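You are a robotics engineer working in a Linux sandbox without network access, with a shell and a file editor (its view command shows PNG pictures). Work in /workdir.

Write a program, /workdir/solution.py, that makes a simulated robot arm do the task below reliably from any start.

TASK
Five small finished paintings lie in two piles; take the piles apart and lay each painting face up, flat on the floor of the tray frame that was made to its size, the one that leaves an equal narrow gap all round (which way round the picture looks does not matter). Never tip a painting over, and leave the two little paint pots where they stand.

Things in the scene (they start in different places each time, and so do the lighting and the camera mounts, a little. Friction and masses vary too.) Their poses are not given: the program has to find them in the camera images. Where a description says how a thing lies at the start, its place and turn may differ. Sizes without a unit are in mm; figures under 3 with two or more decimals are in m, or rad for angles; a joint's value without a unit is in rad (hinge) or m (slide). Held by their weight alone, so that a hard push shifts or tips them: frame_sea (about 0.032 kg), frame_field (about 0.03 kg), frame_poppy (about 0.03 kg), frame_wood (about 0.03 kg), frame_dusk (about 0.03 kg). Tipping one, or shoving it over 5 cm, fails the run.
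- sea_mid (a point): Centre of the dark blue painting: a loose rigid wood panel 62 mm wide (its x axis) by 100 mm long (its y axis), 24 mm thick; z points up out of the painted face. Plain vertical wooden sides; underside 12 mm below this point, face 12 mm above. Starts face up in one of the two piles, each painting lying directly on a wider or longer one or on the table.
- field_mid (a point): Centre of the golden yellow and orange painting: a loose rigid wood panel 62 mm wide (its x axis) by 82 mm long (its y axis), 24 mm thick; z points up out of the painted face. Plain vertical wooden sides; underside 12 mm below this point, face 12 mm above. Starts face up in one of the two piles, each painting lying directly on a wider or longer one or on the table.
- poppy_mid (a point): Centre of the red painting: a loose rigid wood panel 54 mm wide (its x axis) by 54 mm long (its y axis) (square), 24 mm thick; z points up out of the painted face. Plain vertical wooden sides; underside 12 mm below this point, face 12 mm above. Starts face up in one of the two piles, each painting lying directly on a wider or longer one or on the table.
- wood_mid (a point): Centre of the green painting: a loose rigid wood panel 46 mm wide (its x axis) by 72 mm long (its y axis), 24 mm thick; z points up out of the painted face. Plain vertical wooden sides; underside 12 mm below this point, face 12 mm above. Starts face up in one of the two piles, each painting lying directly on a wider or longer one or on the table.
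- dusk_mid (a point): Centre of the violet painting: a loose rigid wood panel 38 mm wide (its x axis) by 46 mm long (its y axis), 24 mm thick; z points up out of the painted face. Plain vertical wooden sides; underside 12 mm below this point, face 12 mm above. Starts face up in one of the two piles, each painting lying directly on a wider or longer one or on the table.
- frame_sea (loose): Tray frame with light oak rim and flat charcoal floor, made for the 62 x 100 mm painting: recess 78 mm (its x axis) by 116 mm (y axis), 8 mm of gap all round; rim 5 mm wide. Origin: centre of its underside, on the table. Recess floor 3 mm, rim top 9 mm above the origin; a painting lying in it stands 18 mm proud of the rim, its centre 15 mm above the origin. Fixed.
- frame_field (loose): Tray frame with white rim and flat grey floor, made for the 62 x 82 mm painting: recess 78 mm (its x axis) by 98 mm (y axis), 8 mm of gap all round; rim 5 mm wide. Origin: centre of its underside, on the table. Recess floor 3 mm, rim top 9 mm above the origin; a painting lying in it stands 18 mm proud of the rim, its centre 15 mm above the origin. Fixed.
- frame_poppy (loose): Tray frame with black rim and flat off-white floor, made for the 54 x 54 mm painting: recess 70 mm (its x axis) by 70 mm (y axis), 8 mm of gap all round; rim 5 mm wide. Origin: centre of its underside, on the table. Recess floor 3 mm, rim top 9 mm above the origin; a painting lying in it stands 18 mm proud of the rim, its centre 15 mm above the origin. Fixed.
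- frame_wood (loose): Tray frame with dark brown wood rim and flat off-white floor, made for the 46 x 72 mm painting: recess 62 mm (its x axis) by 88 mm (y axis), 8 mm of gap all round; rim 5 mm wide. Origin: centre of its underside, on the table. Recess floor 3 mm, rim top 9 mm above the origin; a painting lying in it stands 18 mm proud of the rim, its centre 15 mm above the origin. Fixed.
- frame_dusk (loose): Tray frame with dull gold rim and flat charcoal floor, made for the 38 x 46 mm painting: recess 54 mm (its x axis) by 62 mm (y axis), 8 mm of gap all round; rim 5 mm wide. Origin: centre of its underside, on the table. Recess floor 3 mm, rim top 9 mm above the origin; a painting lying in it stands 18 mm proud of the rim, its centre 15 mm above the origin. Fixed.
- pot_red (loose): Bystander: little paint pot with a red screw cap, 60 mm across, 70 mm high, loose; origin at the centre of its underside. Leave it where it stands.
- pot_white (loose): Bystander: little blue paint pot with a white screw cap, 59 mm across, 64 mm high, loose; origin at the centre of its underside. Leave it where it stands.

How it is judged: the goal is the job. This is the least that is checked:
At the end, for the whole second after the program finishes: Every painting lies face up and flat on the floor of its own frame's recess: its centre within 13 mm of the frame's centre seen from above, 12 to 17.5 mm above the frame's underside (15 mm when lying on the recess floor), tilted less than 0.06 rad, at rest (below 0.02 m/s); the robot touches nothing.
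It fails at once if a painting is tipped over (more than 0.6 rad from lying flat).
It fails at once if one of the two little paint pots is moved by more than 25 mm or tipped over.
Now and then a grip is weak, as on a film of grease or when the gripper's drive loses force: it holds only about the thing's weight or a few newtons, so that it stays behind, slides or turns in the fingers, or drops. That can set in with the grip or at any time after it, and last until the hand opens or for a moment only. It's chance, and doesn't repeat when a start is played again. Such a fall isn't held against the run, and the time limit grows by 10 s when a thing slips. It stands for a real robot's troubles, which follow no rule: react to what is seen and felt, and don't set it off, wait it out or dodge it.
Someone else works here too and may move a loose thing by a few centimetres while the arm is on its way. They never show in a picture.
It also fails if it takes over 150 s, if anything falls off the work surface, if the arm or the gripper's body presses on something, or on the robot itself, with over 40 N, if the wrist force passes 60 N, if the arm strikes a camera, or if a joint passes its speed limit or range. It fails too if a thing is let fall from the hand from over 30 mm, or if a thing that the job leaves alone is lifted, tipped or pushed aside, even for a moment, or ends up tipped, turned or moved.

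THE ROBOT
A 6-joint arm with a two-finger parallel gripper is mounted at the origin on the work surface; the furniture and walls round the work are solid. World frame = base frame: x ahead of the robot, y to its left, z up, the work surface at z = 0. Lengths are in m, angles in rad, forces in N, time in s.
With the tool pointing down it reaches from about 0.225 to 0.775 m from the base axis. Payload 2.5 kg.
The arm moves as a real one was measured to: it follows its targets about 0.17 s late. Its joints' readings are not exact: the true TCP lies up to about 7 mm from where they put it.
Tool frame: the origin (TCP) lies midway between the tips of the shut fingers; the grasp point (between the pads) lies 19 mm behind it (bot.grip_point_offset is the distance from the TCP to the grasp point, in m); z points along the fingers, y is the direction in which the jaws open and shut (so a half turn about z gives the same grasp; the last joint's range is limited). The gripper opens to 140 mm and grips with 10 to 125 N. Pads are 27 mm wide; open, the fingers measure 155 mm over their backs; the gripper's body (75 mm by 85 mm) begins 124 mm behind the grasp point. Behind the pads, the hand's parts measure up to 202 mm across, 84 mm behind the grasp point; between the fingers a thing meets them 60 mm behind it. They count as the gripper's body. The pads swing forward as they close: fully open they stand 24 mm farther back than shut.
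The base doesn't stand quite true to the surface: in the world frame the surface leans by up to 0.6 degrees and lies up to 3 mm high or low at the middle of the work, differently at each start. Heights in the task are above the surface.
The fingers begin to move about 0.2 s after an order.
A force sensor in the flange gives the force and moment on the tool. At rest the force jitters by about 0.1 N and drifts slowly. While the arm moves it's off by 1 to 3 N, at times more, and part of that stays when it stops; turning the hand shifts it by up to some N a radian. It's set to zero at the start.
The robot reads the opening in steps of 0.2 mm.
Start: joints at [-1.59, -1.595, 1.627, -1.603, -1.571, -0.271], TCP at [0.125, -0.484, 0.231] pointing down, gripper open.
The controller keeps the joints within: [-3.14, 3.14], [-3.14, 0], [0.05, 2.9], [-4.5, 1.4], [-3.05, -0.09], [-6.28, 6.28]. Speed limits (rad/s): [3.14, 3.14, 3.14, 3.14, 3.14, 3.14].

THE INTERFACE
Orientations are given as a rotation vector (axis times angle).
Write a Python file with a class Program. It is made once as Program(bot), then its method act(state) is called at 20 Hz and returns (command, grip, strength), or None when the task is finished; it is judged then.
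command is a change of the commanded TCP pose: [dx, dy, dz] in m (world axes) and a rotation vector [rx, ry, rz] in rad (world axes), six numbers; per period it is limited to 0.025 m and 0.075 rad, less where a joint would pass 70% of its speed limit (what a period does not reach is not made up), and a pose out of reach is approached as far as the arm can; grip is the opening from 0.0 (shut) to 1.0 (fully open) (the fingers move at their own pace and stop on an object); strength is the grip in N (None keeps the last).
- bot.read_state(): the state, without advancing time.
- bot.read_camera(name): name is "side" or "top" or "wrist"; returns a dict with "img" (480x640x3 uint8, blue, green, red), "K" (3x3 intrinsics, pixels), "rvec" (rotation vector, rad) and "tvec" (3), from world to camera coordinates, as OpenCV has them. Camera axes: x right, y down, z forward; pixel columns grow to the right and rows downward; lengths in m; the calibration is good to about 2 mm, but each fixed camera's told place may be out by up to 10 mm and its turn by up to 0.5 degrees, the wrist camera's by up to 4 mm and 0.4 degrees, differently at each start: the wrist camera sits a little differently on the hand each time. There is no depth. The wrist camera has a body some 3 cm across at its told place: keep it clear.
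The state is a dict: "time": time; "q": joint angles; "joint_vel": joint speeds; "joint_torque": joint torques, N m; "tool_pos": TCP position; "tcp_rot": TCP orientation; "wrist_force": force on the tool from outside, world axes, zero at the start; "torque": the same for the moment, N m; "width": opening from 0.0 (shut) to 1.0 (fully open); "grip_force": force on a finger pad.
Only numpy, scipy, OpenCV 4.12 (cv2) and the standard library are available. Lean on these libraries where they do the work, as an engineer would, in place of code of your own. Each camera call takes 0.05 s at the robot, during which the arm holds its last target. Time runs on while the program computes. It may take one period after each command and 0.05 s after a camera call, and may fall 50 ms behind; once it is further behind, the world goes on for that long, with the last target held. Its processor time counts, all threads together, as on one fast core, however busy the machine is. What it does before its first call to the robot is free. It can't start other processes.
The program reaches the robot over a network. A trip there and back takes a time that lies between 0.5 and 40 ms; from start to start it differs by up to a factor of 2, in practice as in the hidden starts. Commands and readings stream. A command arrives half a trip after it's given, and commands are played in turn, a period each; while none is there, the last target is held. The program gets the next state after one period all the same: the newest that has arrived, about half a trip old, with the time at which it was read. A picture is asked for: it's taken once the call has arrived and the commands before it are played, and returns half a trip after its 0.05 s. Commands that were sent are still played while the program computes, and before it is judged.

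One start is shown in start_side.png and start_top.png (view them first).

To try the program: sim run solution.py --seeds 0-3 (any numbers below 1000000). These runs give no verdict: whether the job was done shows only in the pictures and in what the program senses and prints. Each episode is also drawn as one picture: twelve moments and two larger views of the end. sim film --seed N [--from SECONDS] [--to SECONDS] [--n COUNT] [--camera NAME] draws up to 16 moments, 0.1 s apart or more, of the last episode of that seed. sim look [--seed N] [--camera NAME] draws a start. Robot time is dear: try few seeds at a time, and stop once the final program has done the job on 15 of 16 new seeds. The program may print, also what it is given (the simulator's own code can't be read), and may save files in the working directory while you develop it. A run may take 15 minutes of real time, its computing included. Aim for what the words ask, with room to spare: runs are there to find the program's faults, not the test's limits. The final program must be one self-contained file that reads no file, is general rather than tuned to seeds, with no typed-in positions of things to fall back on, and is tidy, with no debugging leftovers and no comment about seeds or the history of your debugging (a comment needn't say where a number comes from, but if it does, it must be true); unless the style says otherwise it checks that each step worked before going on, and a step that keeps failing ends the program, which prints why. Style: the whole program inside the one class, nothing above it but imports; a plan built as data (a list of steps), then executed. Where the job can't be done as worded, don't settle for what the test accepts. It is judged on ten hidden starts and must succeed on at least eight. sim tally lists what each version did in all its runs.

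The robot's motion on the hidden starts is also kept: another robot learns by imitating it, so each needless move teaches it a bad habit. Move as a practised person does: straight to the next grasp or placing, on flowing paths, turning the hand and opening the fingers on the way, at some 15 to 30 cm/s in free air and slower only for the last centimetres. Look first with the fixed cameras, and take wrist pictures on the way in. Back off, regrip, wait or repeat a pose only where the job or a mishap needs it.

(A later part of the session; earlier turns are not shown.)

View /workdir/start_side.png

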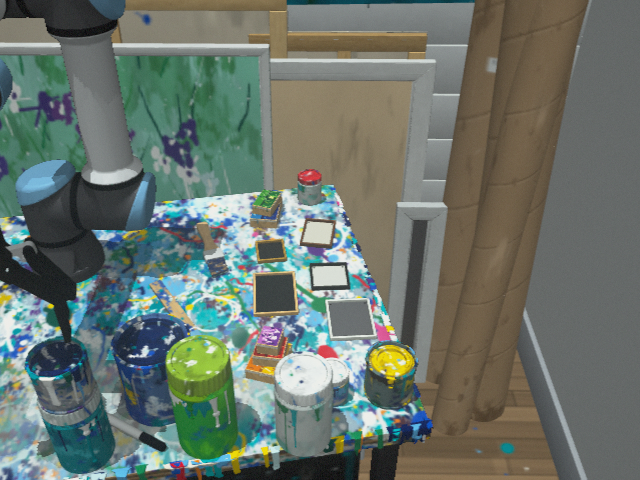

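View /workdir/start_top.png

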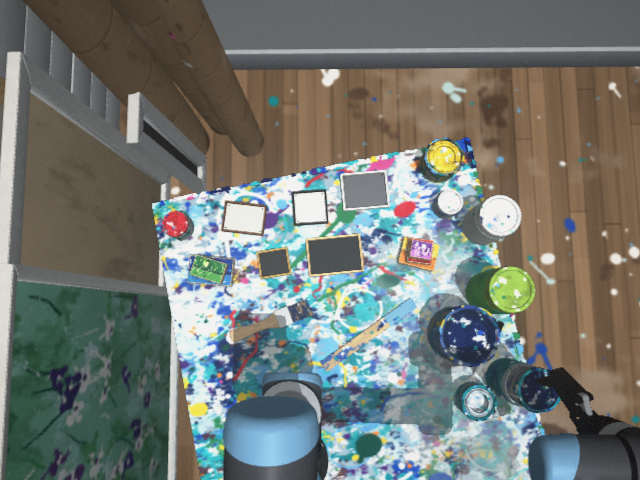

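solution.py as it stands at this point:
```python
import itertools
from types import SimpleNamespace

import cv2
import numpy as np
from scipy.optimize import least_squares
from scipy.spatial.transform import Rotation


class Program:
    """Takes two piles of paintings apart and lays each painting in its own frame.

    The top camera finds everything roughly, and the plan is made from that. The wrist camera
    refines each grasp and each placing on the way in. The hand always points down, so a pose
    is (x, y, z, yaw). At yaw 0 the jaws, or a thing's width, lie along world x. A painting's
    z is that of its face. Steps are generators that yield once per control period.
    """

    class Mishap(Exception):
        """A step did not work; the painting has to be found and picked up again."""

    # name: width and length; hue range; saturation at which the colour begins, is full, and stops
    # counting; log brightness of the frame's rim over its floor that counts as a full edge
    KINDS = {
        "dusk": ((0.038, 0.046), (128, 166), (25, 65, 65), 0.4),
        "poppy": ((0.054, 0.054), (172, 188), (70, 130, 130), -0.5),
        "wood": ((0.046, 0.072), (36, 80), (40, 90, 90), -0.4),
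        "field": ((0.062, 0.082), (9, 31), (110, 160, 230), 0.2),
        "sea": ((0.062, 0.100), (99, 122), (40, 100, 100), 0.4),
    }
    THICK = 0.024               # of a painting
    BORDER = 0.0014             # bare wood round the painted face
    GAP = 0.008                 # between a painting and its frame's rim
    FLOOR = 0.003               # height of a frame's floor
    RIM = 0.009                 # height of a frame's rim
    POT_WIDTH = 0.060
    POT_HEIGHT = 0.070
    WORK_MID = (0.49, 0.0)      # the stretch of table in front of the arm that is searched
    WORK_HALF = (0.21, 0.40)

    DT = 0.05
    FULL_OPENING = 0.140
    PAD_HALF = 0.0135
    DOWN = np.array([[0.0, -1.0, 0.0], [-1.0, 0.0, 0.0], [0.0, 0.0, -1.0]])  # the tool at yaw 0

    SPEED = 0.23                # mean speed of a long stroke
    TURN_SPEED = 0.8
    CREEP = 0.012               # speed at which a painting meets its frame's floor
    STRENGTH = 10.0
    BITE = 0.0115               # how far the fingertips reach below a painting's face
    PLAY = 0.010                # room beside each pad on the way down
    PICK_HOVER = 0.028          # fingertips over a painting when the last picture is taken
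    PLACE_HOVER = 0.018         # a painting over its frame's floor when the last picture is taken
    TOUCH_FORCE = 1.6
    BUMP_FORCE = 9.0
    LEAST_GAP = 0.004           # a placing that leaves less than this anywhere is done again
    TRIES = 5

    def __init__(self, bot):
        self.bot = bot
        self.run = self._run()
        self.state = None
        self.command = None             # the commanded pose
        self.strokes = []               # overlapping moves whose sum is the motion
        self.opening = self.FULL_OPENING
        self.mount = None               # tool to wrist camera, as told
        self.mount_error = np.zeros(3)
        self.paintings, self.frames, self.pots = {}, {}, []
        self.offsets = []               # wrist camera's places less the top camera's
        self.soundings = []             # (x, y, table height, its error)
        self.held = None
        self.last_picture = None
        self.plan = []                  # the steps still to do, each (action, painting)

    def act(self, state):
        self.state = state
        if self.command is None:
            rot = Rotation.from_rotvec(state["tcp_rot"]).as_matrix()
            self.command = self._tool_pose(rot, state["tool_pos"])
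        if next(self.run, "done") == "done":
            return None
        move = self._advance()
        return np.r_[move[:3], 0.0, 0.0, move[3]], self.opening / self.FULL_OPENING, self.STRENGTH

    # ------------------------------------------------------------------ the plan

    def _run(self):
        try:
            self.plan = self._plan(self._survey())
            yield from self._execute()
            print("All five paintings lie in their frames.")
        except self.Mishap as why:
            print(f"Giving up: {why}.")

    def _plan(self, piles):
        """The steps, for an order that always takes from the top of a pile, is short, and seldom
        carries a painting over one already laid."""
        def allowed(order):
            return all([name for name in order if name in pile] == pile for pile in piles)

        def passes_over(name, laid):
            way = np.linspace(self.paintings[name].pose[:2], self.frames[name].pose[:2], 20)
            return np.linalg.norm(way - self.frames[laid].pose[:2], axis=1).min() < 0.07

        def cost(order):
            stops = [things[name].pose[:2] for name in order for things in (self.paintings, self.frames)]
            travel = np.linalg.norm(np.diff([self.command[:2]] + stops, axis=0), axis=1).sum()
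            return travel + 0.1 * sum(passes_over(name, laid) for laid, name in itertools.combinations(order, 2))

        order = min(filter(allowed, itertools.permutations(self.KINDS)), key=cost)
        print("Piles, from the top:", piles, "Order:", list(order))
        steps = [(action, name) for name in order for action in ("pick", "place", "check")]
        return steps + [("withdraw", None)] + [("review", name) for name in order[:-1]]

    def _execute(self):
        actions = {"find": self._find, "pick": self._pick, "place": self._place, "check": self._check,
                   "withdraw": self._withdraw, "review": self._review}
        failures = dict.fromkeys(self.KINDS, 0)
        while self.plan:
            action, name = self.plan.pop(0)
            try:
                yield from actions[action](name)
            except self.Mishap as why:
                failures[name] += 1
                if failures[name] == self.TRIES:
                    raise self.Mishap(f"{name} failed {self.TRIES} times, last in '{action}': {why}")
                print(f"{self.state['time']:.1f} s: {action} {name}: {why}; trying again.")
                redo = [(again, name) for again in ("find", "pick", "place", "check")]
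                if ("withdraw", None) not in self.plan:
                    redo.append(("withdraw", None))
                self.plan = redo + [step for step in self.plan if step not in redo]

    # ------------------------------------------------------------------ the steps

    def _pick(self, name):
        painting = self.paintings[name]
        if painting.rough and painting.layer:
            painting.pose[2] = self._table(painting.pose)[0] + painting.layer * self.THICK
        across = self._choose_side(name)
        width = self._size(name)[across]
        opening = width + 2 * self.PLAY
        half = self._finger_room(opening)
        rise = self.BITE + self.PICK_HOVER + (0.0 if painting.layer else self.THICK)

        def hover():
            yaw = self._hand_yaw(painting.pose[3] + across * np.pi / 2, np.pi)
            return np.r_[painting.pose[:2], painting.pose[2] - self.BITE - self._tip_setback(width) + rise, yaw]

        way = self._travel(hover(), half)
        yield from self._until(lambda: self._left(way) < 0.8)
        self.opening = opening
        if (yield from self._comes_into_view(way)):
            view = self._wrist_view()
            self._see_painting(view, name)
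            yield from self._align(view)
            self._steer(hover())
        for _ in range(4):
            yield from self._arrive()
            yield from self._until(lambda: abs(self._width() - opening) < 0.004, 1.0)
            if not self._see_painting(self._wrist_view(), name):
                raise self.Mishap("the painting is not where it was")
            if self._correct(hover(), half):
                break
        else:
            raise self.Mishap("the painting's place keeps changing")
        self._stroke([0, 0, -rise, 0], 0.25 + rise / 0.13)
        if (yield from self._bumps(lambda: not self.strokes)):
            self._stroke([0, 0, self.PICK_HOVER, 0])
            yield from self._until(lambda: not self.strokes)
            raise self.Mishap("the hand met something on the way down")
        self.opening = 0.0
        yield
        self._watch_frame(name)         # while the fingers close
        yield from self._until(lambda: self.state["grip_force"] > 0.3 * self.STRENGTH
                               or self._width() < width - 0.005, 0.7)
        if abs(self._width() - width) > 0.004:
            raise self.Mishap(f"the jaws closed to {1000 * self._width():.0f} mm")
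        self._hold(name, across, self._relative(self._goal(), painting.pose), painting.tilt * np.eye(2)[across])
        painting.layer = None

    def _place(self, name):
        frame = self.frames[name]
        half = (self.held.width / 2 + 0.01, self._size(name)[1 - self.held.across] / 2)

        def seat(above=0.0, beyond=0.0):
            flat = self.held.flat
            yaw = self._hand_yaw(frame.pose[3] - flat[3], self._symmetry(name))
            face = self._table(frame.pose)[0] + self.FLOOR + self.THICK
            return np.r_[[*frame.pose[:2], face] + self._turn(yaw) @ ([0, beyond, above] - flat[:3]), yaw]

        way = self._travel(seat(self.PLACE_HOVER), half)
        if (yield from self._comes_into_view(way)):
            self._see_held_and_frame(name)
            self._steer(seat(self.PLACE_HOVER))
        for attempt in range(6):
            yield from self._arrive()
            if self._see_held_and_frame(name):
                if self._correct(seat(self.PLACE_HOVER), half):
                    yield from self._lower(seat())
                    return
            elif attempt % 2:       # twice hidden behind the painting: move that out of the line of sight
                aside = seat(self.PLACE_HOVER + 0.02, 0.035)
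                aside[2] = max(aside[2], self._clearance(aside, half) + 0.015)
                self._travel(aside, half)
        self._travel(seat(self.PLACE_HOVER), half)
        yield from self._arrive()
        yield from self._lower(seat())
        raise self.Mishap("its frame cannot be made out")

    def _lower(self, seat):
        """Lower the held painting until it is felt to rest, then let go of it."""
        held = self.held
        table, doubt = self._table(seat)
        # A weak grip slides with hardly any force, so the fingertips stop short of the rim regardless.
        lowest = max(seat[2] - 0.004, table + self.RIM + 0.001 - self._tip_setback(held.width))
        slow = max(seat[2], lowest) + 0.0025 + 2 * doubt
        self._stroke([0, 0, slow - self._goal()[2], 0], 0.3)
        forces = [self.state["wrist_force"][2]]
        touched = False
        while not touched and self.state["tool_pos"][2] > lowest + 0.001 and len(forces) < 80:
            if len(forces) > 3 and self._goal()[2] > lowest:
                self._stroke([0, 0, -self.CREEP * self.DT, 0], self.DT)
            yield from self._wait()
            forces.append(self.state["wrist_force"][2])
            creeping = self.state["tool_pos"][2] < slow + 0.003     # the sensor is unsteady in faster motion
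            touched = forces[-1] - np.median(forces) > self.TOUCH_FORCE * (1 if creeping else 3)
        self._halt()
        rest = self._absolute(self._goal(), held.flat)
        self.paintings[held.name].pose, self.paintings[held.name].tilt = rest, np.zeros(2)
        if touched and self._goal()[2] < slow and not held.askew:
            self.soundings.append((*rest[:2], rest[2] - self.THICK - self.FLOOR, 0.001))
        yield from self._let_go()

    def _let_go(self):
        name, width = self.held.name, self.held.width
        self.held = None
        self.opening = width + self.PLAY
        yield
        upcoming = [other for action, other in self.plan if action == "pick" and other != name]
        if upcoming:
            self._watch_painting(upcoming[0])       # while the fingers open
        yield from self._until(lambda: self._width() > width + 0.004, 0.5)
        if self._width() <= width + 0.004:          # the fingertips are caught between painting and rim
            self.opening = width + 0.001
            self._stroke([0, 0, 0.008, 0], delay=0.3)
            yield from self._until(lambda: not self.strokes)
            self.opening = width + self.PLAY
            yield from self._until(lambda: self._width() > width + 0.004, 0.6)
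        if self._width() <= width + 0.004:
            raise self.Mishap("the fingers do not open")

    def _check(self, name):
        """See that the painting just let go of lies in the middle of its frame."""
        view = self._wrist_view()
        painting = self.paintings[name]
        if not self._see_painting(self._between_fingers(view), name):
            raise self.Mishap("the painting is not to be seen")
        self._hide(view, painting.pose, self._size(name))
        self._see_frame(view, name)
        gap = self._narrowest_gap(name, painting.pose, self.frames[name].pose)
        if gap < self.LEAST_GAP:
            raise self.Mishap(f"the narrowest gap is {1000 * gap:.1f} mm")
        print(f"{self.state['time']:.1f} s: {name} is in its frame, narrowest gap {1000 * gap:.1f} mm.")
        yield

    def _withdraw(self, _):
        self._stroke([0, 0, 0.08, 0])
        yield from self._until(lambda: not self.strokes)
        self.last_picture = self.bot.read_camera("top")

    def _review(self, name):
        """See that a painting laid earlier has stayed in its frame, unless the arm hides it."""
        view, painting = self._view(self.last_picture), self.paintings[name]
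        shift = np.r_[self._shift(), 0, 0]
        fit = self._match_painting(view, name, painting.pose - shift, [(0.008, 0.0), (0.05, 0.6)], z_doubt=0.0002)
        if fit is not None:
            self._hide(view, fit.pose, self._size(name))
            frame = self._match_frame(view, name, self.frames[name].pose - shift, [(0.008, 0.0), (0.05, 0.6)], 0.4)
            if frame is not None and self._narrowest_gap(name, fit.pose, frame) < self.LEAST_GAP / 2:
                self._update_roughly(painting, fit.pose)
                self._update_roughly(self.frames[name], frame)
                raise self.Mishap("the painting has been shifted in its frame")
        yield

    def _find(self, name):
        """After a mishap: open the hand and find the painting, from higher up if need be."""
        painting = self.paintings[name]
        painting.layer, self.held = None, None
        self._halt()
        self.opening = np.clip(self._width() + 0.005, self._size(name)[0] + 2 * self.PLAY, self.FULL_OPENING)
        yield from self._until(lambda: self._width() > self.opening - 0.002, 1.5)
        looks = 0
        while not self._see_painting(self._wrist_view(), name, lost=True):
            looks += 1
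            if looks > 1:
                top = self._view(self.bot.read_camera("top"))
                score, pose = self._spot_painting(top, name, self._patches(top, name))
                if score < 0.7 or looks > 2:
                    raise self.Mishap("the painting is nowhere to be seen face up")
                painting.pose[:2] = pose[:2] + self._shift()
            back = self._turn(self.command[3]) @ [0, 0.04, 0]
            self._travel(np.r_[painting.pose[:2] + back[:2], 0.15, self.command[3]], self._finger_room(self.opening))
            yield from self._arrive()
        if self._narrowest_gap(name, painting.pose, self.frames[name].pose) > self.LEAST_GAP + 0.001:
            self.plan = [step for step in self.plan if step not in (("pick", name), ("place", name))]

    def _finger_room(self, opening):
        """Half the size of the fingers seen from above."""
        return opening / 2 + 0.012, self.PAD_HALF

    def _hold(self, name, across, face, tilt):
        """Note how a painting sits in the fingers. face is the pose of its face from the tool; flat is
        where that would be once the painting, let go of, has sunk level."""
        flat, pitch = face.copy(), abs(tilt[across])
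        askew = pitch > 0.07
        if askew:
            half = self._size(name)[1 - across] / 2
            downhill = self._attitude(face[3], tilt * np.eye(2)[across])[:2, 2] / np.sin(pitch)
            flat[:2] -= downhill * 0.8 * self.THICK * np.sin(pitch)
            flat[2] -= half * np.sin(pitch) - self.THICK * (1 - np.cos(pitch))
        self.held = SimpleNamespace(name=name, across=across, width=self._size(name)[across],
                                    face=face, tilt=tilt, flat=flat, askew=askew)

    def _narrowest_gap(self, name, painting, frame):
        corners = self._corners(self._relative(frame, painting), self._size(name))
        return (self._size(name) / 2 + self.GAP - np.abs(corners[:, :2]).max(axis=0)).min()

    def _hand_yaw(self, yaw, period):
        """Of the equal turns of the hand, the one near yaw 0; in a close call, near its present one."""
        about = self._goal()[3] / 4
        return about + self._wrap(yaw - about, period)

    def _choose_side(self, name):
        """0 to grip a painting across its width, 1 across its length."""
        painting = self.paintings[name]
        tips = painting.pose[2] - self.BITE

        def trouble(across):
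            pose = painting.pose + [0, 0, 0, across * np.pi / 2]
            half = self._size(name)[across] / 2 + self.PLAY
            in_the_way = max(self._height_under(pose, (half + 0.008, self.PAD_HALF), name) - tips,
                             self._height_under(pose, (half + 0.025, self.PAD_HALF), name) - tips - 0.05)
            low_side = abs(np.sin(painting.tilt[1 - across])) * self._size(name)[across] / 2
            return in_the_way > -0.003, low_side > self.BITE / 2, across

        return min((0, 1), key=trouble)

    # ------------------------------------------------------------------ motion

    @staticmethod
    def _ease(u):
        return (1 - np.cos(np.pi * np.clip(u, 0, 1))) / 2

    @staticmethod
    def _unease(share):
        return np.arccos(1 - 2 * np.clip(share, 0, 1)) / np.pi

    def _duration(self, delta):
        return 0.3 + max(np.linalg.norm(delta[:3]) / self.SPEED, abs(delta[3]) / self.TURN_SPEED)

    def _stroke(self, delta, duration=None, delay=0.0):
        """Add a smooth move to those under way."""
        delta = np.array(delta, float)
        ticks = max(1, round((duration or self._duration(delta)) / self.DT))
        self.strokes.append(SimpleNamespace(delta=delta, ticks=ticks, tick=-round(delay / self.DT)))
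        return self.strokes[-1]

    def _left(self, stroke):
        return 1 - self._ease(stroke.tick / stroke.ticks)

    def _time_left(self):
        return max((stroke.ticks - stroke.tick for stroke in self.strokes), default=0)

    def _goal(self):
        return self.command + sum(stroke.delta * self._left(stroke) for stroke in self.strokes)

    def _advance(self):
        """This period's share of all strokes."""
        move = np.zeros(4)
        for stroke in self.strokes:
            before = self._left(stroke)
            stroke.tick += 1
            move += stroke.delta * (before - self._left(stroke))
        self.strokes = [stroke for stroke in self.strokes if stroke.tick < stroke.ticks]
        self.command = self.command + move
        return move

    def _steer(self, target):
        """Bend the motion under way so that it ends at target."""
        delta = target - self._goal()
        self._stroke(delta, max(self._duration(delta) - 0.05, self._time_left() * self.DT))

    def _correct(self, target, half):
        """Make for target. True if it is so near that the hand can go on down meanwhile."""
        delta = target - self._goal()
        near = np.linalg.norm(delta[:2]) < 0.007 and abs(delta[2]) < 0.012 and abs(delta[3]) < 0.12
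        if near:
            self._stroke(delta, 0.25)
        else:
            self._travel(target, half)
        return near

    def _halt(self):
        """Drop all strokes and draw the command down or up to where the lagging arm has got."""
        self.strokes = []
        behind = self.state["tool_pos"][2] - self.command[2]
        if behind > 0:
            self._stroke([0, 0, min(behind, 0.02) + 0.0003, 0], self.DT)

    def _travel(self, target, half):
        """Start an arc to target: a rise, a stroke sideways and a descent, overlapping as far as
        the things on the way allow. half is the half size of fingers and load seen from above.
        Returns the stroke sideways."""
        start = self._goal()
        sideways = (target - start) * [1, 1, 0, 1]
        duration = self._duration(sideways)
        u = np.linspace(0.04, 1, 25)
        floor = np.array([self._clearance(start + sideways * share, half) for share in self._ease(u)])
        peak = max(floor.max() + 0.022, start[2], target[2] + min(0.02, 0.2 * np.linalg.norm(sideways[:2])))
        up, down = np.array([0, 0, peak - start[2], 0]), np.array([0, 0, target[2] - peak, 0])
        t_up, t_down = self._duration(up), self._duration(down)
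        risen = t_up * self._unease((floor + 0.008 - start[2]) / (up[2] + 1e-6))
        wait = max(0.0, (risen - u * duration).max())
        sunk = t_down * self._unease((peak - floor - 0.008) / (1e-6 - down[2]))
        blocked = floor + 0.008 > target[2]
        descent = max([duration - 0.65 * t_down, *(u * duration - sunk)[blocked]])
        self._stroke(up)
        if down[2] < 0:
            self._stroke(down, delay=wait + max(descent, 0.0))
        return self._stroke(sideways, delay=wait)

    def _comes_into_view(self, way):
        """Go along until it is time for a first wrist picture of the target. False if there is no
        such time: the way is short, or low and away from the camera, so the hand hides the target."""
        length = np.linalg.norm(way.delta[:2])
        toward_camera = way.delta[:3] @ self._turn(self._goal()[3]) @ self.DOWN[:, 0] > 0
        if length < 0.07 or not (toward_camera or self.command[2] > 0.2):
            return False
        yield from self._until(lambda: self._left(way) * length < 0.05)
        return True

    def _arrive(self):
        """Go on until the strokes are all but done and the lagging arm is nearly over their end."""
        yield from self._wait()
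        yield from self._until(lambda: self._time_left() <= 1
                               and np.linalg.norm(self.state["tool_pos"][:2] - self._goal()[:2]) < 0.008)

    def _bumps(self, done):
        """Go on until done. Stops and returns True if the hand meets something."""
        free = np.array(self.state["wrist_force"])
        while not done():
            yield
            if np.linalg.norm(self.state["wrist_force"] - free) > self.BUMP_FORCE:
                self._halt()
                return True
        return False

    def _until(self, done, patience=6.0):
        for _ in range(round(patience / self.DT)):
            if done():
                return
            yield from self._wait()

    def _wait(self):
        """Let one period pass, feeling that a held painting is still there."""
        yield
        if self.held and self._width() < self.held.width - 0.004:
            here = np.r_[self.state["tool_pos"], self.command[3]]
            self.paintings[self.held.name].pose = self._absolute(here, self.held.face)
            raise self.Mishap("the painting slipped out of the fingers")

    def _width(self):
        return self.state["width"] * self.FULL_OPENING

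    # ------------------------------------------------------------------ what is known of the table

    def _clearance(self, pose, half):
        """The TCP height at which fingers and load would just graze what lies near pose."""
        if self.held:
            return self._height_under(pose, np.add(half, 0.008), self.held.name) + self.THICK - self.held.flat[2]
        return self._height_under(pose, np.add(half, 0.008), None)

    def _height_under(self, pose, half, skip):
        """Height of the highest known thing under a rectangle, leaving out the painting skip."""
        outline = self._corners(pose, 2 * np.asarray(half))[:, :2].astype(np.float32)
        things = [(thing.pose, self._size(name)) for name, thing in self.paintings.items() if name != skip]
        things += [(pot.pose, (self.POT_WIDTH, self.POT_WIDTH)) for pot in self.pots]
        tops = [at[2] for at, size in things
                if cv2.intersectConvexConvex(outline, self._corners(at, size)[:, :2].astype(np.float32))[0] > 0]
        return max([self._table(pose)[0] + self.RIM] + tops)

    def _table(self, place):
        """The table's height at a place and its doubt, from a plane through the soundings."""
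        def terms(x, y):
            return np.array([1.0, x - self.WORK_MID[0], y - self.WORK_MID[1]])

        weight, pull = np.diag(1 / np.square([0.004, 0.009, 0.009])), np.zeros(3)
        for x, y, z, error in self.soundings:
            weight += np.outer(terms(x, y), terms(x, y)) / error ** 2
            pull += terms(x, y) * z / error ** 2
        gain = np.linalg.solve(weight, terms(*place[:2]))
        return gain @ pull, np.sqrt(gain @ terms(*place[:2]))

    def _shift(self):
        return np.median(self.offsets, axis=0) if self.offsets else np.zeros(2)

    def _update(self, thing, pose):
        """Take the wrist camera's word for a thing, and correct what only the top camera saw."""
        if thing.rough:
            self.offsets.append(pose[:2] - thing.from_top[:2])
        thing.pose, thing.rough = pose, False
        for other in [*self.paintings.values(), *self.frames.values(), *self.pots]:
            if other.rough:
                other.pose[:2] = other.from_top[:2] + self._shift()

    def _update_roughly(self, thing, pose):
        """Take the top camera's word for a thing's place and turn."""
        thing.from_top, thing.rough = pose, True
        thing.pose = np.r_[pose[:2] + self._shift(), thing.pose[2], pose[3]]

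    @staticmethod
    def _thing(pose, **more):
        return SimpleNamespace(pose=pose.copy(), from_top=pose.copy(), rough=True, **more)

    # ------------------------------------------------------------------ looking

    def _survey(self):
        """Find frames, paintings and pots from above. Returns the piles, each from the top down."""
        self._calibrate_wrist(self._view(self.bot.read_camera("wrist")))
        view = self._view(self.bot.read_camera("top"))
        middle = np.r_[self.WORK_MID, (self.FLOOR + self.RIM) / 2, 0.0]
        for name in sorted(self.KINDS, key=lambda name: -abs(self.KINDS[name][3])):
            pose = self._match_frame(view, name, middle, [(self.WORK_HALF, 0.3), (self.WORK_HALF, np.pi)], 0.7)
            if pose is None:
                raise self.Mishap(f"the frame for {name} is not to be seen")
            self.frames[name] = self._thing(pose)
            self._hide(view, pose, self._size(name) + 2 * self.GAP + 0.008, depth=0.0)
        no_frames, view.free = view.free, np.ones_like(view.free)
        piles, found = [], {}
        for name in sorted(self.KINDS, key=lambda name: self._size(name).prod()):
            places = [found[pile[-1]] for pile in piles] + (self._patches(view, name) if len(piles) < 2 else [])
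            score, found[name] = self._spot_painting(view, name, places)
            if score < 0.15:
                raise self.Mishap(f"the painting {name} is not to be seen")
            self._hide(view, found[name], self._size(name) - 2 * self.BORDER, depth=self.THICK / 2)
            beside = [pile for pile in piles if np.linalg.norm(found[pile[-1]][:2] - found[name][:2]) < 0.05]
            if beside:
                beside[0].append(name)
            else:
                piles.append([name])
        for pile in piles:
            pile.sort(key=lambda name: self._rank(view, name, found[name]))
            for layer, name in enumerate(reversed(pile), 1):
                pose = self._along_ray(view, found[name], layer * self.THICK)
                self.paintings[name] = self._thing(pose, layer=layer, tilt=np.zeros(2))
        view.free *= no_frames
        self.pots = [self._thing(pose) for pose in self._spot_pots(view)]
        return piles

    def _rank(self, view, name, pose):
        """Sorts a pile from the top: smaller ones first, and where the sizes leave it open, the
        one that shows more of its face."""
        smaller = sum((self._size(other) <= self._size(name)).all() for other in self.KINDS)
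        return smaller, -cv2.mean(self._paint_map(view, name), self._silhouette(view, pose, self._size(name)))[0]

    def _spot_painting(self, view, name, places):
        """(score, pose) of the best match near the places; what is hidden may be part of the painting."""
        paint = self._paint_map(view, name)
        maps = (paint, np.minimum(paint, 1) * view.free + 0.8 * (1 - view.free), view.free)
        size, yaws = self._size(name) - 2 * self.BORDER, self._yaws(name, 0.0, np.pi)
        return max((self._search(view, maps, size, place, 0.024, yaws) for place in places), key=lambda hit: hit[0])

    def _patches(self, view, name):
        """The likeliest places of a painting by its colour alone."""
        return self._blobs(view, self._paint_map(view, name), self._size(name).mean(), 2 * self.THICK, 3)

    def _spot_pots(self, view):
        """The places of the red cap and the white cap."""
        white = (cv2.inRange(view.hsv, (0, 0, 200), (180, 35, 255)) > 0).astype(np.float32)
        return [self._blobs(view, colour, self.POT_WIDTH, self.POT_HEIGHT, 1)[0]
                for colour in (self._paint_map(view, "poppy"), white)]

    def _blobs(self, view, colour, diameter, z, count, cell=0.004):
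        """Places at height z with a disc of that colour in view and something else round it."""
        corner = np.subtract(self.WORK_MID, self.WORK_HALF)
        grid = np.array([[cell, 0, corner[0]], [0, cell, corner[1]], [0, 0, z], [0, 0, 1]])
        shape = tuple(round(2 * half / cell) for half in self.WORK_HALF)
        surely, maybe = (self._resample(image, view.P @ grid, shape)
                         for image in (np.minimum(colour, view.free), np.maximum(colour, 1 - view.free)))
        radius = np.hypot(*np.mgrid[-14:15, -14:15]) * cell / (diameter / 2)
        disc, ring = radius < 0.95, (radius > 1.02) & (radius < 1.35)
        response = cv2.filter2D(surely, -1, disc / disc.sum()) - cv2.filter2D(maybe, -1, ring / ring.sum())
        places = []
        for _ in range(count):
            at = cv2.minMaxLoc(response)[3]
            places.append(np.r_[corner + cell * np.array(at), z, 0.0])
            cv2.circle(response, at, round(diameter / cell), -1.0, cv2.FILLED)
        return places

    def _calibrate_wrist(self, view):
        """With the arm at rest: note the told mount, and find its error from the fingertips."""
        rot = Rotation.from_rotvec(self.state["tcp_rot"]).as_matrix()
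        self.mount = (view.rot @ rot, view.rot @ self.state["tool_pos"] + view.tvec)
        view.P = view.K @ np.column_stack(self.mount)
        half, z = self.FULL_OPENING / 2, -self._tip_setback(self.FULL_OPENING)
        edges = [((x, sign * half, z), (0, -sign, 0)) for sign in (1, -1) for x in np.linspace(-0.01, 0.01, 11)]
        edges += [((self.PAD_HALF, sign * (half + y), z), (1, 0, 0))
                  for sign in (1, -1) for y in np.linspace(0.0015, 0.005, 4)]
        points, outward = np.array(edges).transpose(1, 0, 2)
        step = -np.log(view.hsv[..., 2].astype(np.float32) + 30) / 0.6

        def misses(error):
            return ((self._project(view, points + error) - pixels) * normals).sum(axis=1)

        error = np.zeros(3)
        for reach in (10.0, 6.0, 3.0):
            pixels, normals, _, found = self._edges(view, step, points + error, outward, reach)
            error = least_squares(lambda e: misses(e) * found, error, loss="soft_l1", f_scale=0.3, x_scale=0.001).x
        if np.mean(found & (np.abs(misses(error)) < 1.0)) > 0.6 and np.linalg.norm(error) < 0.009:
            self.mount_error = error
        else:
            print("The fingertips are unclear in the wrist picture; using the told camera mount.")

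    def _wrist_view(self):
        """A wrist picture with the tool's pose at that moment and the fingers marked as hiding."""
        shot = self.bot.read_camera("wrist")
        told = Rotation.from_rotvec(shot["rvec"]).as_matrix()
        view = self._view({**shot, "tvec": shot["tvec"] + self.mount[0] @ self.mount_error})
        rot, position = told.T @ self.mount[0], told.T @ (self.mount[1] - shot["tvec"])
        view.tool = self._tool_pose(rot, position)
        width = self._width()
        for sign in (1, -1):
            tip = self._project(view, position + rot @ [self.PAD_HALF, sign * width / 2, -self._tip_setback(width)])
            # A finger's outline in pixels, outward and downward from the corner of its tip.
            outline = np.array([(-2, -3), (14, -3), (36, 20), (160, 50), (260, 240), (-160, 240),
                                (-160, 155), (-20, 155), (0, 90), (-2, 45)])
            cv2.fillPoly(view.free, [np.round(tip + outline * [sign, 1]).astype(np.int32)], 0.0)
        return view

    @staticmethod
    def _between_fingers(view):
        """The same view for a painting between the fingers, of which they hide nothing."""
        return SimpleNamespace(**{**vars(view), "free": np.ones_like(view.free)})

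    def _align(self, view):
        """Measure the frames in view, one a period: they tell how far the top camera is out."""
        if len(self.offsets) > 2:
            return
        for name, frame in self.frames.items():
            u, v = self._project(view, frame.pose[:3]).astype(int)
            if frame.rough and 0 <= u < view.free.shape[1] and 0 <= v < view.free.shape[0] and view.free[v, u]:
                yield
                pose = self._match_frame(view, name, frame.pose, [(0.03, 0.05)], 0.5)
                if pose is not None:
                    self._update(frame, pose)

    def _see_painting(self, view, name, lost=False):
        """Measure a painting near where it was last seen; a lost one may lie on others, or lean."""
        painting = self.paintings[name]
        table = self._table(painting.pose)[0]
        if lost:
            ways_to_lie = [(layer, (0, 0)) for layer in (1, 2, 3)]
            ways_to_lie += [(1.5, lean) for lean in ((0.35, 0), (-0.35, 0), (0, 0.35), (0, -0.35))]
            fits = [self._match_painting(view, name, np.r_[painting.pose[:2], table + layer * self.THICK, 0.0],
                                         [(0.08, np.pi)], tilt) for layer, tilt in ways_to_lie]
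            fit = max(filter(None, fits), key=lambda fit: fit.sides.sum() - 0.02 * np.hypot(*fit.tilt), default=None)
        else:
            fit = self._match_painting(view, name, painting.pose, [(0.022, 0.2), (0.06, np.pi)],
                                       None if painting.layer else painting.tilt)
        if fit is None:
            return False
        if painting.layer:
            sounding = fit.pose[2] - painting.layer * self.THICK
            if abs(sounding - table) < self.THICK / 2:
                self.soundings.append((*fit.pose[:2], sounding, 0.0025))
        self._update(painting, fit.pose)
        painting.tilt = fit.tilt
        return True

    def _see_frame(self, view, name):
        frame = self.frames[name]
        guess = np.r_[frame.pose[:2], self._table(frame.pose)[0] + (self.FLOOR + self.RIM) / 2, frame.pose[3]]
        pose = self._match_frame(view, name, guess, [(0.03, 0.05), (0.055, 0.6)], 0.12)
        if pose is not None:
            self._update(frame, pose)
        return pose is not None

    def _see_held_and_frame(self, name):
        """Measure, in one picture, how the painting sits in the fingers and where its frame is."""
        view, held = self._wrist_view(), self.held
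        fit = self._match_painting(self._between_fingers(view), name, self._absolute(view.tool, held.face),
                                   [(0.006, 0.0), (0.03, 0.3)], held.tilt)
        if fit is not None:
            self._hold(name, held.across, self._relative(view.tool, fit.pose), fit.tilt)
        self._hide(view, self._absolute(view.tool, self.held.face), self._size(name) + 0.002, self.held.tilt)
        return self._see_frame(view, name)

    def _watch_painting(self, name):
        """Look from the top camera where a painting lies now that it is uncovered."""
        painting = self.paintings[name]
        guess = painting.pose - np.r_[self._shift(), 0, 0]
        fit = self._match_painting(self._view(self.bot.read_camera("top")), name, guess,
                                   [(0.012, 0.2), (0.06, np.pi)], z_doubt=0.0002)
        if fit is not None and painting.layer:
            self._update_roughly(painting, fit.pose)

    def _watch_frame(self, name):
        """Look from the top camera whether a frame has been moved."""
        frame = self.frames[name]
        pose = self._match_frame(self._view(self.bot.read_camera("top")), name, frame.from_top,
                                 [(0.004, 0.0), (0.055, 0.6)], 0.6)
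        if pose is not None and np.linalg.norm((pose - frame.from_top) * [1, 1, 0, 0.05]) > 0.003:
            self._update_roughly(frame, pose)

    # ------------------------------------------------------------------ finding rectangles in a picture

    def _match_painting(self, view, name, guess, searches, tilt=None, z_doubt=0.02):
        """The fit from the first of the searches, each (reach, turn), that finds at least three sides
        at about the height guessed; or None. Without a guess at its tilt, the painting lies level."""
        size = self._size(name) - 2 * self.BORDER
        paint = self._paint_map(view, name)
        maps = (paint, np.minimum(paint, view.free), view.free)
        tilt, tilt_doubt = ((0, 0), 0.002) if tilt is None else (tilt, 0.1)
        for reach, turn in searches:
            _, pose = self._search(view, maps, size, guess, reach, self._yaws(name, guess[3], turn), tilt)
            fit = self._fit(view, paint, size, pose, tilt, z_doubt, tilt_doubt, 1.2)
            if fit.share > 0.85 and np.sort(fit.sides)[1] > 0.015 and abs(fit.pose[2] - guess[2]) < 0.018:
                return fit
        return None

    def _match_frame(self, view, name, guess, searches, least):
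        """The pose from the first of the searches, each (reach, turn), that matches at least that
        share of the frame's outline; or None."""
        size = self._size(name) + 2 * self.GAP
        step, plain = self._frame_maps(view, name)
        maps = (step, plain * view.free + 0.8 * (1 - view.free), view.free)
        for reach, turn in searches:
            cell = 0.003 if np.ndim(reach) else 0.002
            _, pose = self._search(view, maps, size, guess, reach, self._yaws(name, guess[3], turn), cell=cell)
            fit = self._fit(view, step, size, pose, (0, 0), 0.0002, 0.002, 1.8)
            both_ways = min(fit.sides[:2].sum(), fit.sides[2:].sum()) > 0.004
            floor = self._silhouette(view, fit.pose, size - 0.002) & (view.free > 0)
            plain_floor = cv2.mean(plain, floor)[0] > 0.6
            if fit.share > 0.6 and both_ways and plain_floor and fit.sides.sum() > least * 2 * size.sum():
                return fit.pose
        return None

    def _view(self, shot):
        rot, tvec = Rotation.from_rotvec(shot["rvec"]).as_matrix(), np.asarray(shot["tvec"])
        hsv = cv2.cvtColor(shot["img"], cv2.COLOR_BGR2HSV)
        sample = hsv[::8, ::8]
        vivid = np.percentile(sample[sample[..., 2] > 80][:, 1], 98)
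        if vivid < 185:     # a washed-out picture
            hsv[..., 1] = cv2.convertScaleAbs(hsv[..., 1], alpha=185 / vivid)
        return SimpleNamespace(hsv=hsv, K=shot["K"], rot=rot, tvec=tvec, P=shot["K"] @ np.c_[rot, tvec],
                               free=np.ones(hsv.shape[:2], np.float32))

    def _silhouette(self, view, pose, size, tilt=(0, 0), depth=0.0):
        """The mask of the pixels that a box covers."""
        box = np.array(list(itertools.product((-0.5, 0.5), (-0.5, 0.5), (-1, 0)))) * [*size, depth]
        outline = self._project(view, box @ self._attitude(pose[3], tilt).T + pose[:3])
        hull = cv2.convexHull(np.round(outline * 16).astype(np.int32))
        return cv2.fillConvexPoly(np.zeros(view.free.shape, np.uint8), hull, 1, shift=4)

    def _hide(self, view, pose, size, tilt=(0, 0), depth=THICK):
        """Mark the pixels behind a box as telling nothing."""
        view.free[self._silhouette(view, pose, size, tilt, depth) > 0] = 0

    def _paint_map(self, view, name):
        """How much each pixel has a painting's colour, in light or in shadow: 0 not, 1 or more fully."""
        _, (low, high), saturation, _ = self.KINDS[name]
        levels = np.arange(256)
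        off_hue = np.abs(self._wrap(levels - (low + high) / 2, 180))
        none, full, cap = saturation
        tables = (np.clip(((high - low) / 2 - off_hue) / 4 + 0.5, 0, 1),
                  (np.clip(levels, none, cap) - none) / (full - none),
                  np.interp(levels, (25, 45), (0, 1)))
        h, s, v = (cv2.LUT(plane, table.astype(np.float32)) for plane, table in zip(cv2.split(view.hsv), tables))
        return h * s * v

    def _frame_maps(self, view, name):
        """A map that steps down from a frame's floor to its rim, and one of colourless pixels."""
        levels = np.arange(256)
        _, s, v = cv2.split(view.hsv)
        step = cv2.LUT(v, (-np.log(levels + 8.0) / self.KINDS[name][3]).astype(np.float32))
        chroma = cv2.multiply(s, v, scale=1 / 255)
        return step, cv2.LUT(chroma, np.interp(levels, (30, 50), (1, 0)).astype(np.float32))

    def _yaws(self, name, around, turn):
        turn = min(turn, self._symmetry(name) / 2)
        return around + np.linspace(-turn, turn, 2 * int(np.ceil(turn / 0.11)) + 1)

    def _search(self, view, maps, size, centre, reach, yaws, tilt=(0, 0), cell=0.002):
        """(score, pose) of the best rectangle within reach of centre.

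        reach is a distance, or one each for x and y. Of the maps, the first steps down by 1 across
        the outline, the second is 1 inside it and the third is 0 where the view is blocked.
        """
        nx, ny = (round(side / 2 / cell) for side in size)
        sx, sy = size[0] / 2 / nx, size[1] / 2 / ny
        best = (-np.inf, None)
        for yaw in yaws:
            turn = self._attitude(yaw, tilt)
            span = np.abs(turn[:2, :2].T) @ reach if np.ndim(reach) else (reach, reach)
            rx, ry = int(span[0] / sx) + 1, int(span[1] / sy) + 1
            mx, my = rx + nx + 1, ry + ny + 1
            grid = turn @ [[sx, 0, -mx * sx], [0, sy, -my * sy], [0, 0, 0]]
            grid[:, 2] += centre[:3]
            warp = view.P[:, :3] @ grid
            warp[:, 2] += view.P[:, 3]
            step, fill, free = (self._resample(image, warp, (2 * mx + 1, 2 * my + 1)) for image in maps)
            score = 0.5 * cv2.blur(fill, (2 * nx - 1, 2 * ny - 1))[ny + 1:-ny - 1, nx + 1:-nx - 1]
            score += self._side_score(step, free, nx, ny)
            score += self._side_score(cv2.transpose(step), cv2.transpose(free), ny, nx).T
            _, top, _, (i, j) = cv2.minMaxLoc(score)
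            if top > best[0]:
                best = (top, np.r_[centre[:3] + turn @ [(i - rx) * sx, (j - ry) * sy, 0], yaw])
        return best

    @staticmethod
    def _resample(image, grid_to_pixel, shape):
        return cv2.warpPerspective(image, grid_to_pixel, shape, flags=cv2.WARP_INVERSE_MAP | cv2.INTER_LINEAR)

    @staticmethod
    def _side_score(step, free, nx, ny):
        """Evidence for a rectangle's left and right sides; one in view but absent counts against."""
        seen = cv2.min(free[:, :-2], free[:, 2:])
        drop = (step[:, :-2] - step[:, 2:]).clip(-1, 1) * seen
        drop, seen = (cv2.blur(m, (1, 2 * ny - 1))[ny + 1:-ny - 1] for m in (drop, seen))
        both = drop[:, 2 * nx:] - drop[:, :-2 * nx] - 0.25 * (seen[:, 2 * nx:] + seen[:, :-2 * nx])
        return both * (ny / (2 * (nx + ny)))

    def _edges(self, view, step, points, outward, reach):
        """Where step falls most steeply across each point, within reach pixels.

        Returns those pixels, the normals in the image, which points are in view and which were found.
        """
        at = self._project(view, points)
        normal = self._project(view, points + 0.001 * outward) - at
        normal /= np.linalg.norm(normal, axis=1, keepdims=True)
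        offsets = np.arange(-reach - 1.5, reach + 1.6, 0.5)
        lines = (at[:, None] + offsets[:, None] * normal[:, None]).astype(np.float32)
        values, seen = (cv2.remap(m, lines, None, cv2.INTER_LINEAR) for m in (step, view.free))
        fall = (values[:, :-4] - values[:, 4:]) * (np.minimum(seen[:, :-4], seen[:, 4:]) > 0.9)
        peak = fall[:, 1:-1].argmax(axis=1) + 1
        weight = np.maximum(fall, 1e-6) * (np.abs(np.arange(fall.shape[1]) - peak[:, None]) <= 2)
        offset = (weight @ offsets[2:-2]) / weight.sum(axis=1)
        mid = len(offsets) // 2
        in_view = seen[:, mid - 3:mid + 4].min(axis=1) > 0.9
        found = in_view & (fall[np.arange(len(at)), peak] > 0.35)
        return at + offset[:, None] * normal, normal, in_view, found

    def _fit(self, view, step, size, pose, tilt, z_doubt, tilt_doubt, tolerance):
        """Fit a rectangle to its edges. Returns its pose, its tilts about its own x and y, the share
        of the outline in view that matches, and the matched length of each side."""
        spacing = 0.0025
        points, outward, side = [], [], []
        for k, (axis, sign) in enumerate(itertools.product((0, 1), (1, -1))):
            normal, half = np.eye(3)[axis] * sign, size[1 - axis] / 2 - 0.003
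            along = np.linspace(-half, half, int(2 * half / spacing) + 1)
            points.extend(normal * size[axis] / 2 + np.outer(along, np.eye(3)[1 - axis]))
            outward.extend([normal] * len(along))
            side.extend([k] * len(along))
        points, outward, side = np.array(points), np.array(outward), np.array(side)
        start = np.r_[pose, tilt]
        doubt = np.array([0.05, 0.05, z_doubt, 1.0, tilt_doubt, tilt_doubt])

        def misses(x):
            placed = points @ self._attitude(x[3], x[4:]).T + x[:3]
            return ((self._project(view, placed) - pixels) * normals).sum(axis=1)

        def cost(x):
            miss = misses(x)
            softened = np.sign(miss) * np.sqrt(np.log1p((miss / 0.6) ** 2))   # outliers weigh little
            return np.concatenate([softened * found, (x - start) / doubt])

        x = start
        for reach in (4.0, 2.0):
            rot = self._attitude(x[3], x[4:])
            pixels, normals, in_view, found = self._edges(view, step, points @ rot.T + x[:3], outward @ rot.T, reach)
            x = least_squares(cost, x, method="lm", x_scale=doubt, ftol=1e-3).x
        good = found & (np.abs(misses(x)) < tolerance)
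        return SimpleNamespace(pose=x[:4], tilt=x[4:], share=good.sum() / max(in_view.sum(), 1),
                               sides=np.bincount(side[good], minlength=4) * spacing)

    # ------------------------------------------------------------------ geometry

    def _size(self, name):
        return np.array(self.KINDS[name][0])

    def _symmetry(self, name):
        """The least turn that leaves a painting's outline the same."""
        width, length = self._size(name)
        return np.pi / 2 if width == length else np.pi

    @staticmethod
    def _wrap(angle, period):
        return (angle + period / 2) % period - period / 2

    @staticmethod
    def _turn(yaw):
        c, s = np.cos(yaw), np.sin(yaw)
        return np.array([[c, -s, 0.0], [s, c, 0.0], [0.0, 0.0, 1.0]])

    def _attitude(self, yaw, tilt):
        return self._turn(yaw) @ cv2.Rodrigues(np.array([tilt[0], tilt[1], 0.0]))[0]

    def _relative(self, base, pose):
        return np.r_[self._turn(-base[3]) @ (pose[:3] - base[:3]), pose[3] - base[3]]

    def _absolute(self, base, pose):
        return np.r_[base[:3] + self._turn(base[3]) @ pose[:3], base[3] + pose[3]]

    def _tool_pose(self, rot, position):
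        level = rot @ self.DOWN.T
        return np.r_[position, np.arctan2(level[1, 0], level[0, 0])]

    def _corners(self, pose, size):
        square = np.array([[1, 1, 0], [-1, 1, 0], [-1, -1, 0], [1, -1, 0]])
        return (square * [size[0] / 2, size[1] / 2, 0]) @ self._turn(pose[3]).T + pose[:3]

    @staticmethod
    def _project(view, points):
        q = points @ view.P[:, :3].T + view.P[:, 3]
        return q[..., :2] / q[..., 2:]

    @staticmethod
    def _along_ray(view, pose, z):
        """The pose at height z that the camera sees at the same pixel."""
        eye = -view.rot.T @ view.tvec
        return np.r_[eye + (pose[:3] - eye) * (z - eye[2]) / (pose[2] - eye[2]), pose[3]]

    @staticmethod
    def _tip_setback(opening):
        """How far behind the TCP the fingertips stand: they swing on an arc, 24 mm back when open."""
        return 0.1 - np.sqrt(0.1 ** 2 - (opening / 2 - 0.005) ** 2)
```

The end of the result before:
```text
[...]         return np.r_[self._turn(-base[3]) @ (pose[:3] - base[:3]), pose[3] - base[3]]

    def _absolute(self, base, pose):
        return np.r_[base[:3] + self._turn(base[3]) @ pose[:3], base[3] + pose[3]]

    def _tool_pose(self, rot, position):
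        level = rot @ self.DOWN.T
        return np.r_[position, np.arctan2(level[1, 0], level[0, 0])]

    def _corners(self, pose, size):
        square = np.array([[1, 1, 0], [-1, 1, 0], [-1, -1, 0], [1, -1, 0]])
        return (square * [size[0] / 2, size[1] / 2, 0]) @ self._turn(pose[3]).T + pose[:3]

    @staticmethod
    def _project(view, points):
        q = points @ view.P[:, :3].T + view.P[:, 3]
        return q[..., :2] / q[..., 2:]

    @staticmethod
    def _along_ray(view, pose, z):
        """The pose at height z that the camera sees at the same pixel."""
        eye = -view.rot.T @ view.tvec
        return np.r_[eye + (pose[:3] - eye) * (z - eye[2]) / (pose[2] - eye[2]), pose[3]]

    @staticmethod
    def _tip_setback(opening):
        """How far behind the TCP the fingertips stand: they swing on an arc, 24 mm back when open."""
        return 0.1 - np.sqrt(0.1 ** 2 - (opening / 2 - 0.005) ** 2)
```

```bash
cd /workdir && python3 - <<'E'
s=open('solution.py').read()
old=s[s.index("            in_the_way = max(self._height_under(pose, (half + 0.008"):s.index("            low_side =")]
new='''            in_the_way = max(self._height_under(pose, (half + out, self.PAD_HALF), name) - tips - up
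                             for out, up in self.FINGER_PROFILE)
'''
s=s.replace(old,new)
s=s.replace("return in_the_way > -0.003,","return in_the_way > 0.002,")
s=s.replace("    PAD_HALF = 0.0135\n","    PAD_HALF = 0.0135\n    FINGER_PROFILE = ((0.008, 0.0), (0.014, 0.03), (0.031, 0.068))  # a finger's back: how far out, from how high up\n")
s=s.replace('"""Drop all strokes and draw the command down or up to where the lagging arm has got."""','"""Drop all strokes; on the way down, draw the command back up to where the lagging arm has got."""')
open('solution.py','w').write(s)
E
awk 'length>120' solution.py; cat dev/ends.py; sim run solution.py --seeds 104-107
```

```text
import cv2,sys,numpy as np,glob,os
ims=[]
for s in sys.argv[1:]:
    f=max(glob.glob('/workdir/pics/film_*_%s.png'%s),key=os.path.getmtime); im=cv2.imread(f)
    a=cv2.resize(im[675:1125,0:600],(480,360)); b=cv2.resize(im[790:1030,730:1050],(480,360),interpolation=cv2.INTER_CUBIC)
    im=np.hstack([a,b]); cv2.putText(im,s,(5,50),0,1,(0,255,255),2); ims.append(im)
cv2.imwrite('/workdir/pics/a.png',np.vstack([np.hstack(ims[i:i+2]) for i in range(0,len(ims),2)]))
seed 104: ran (32.23 s, 1.69 s of it while the program computed)
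  peaks (forces smoothed over 0.04 s; joint_speed as a share of its limit): {'wrist_N': 20.87, 'joint_speed': 0.49}
  printed:
    Piles, from the top: [['dusk', 'poppy', 'sea'], ['wood', 'field']] Order: ['wood', 'field', 'dusk', 'poppy', 'sea']
    7.8 s: wood is in its frame, narrowest gap 7.6 mm.
    12.7 s: field is in its frame, narrowest gap 7.5 mm.
    18.9 s: dusk is in its frame, narrowest gap 7.7 mm.
    24.1 s: poppy is in its frame, narrowest gap 7.8 mm.
    29.8 s: sea is in its frame, narrowest gap 7.6 mm.
    All five paintings lie in their frames.
seed 105: ran (32.15 s, 1.62 s of it while the program computed)
  peaks (forces smoothed over 0.04 s; joint_speed as a share of its limit): {'wrist_N': 22.52, 'joint_speed': 0.29}; upsets: ['frame_sea was moved 29 mm at 8.5 s']
  printed:
    Piles, from the top: [['dusk', 'wood', 'sea'], ['poppy', 'field']] Order: ['poppy', 'dusk', 'field', 'wood', 'sea']
    7.4 s: poppy is in its frame, narrowest gap 7.8 mm.
    14.1 s: dusk is in its frame, narrowest gap 7.5 mm.
    19.0 s: field is in its frame, narrowest gap 7.3 mm.
    24.6 s: wood is in its frame, narrowest gap 7.7 mm.
    29.8 s: sea is in its frame, narrowest gap 7.6 mm.
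    All five paintings lie in their frames.
seed 106: ran (33.83 s, 2.27 s of it while the program computed)
  peaks (forces smoothed over 0.04 s; joint_speed as a share of its limit): {'wrist_N': 20.47, 'joint_speed': 0.27}
  printed:
    Piles, from the top: [['dusk', 'wood', 'sea'], ['poppy', 'field']] Order: ['dusk', 'poppy', 'wood', 'sea', 'field']
    8.7 s: dusk is in its frame, narrowest gap 7.4 mm.
    14.7 s: poppy is in its frame, narrowest gap 7.5 mm.
    19.8 s: wood is in its frame, narrowest gap 7.7 mm.
    26.0 s: sea is in its frame, narrowest gap 6.0 mm.
    31.4 s: field is in its frame, narrowest gap 5.9 mm.
    All five paintings lie in their frames.
seed 107: ran (33.31 s, 1.99 s of it while the program computed)
  peaks (forces smoothed over 0.04 s; joint_speed as a share of its limit): {'wrist_N': 19.64, 'joint_speed': 0.31}
  printed:
    Piles, from the top: [['dusk', 'poppy', 'field'], ['wood', 'sea']] Order: ['wood', 'dusk', 'poppy', 'sea', 'field']
    8.4 s: wood is in its frame, narrowest gap 7.7 mm.
    13.8 s: dusk is in its frame, narrowest gap 7.3 mm.
    20.6 s: poppy is in its frame, narrowest gap 7.5 mm.
    25.8 s: sea is in its frame, narrowest gap 7.4 mm.
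    30.9 s: field is in its frame, narrowest gap 6.7 mm.
    All five paintings lie in their frames.
seed 104 drawn, picture: /workdir/pics/film_38_104.png
seed 105 drawn, picture: /workdir/pics/film_38_105.png
seed 106 drawn, picture: /workdir/pics/film_38_106.png
seed 107 drawn, picture: /workdir/pics/film_38_107.png
4 run
```

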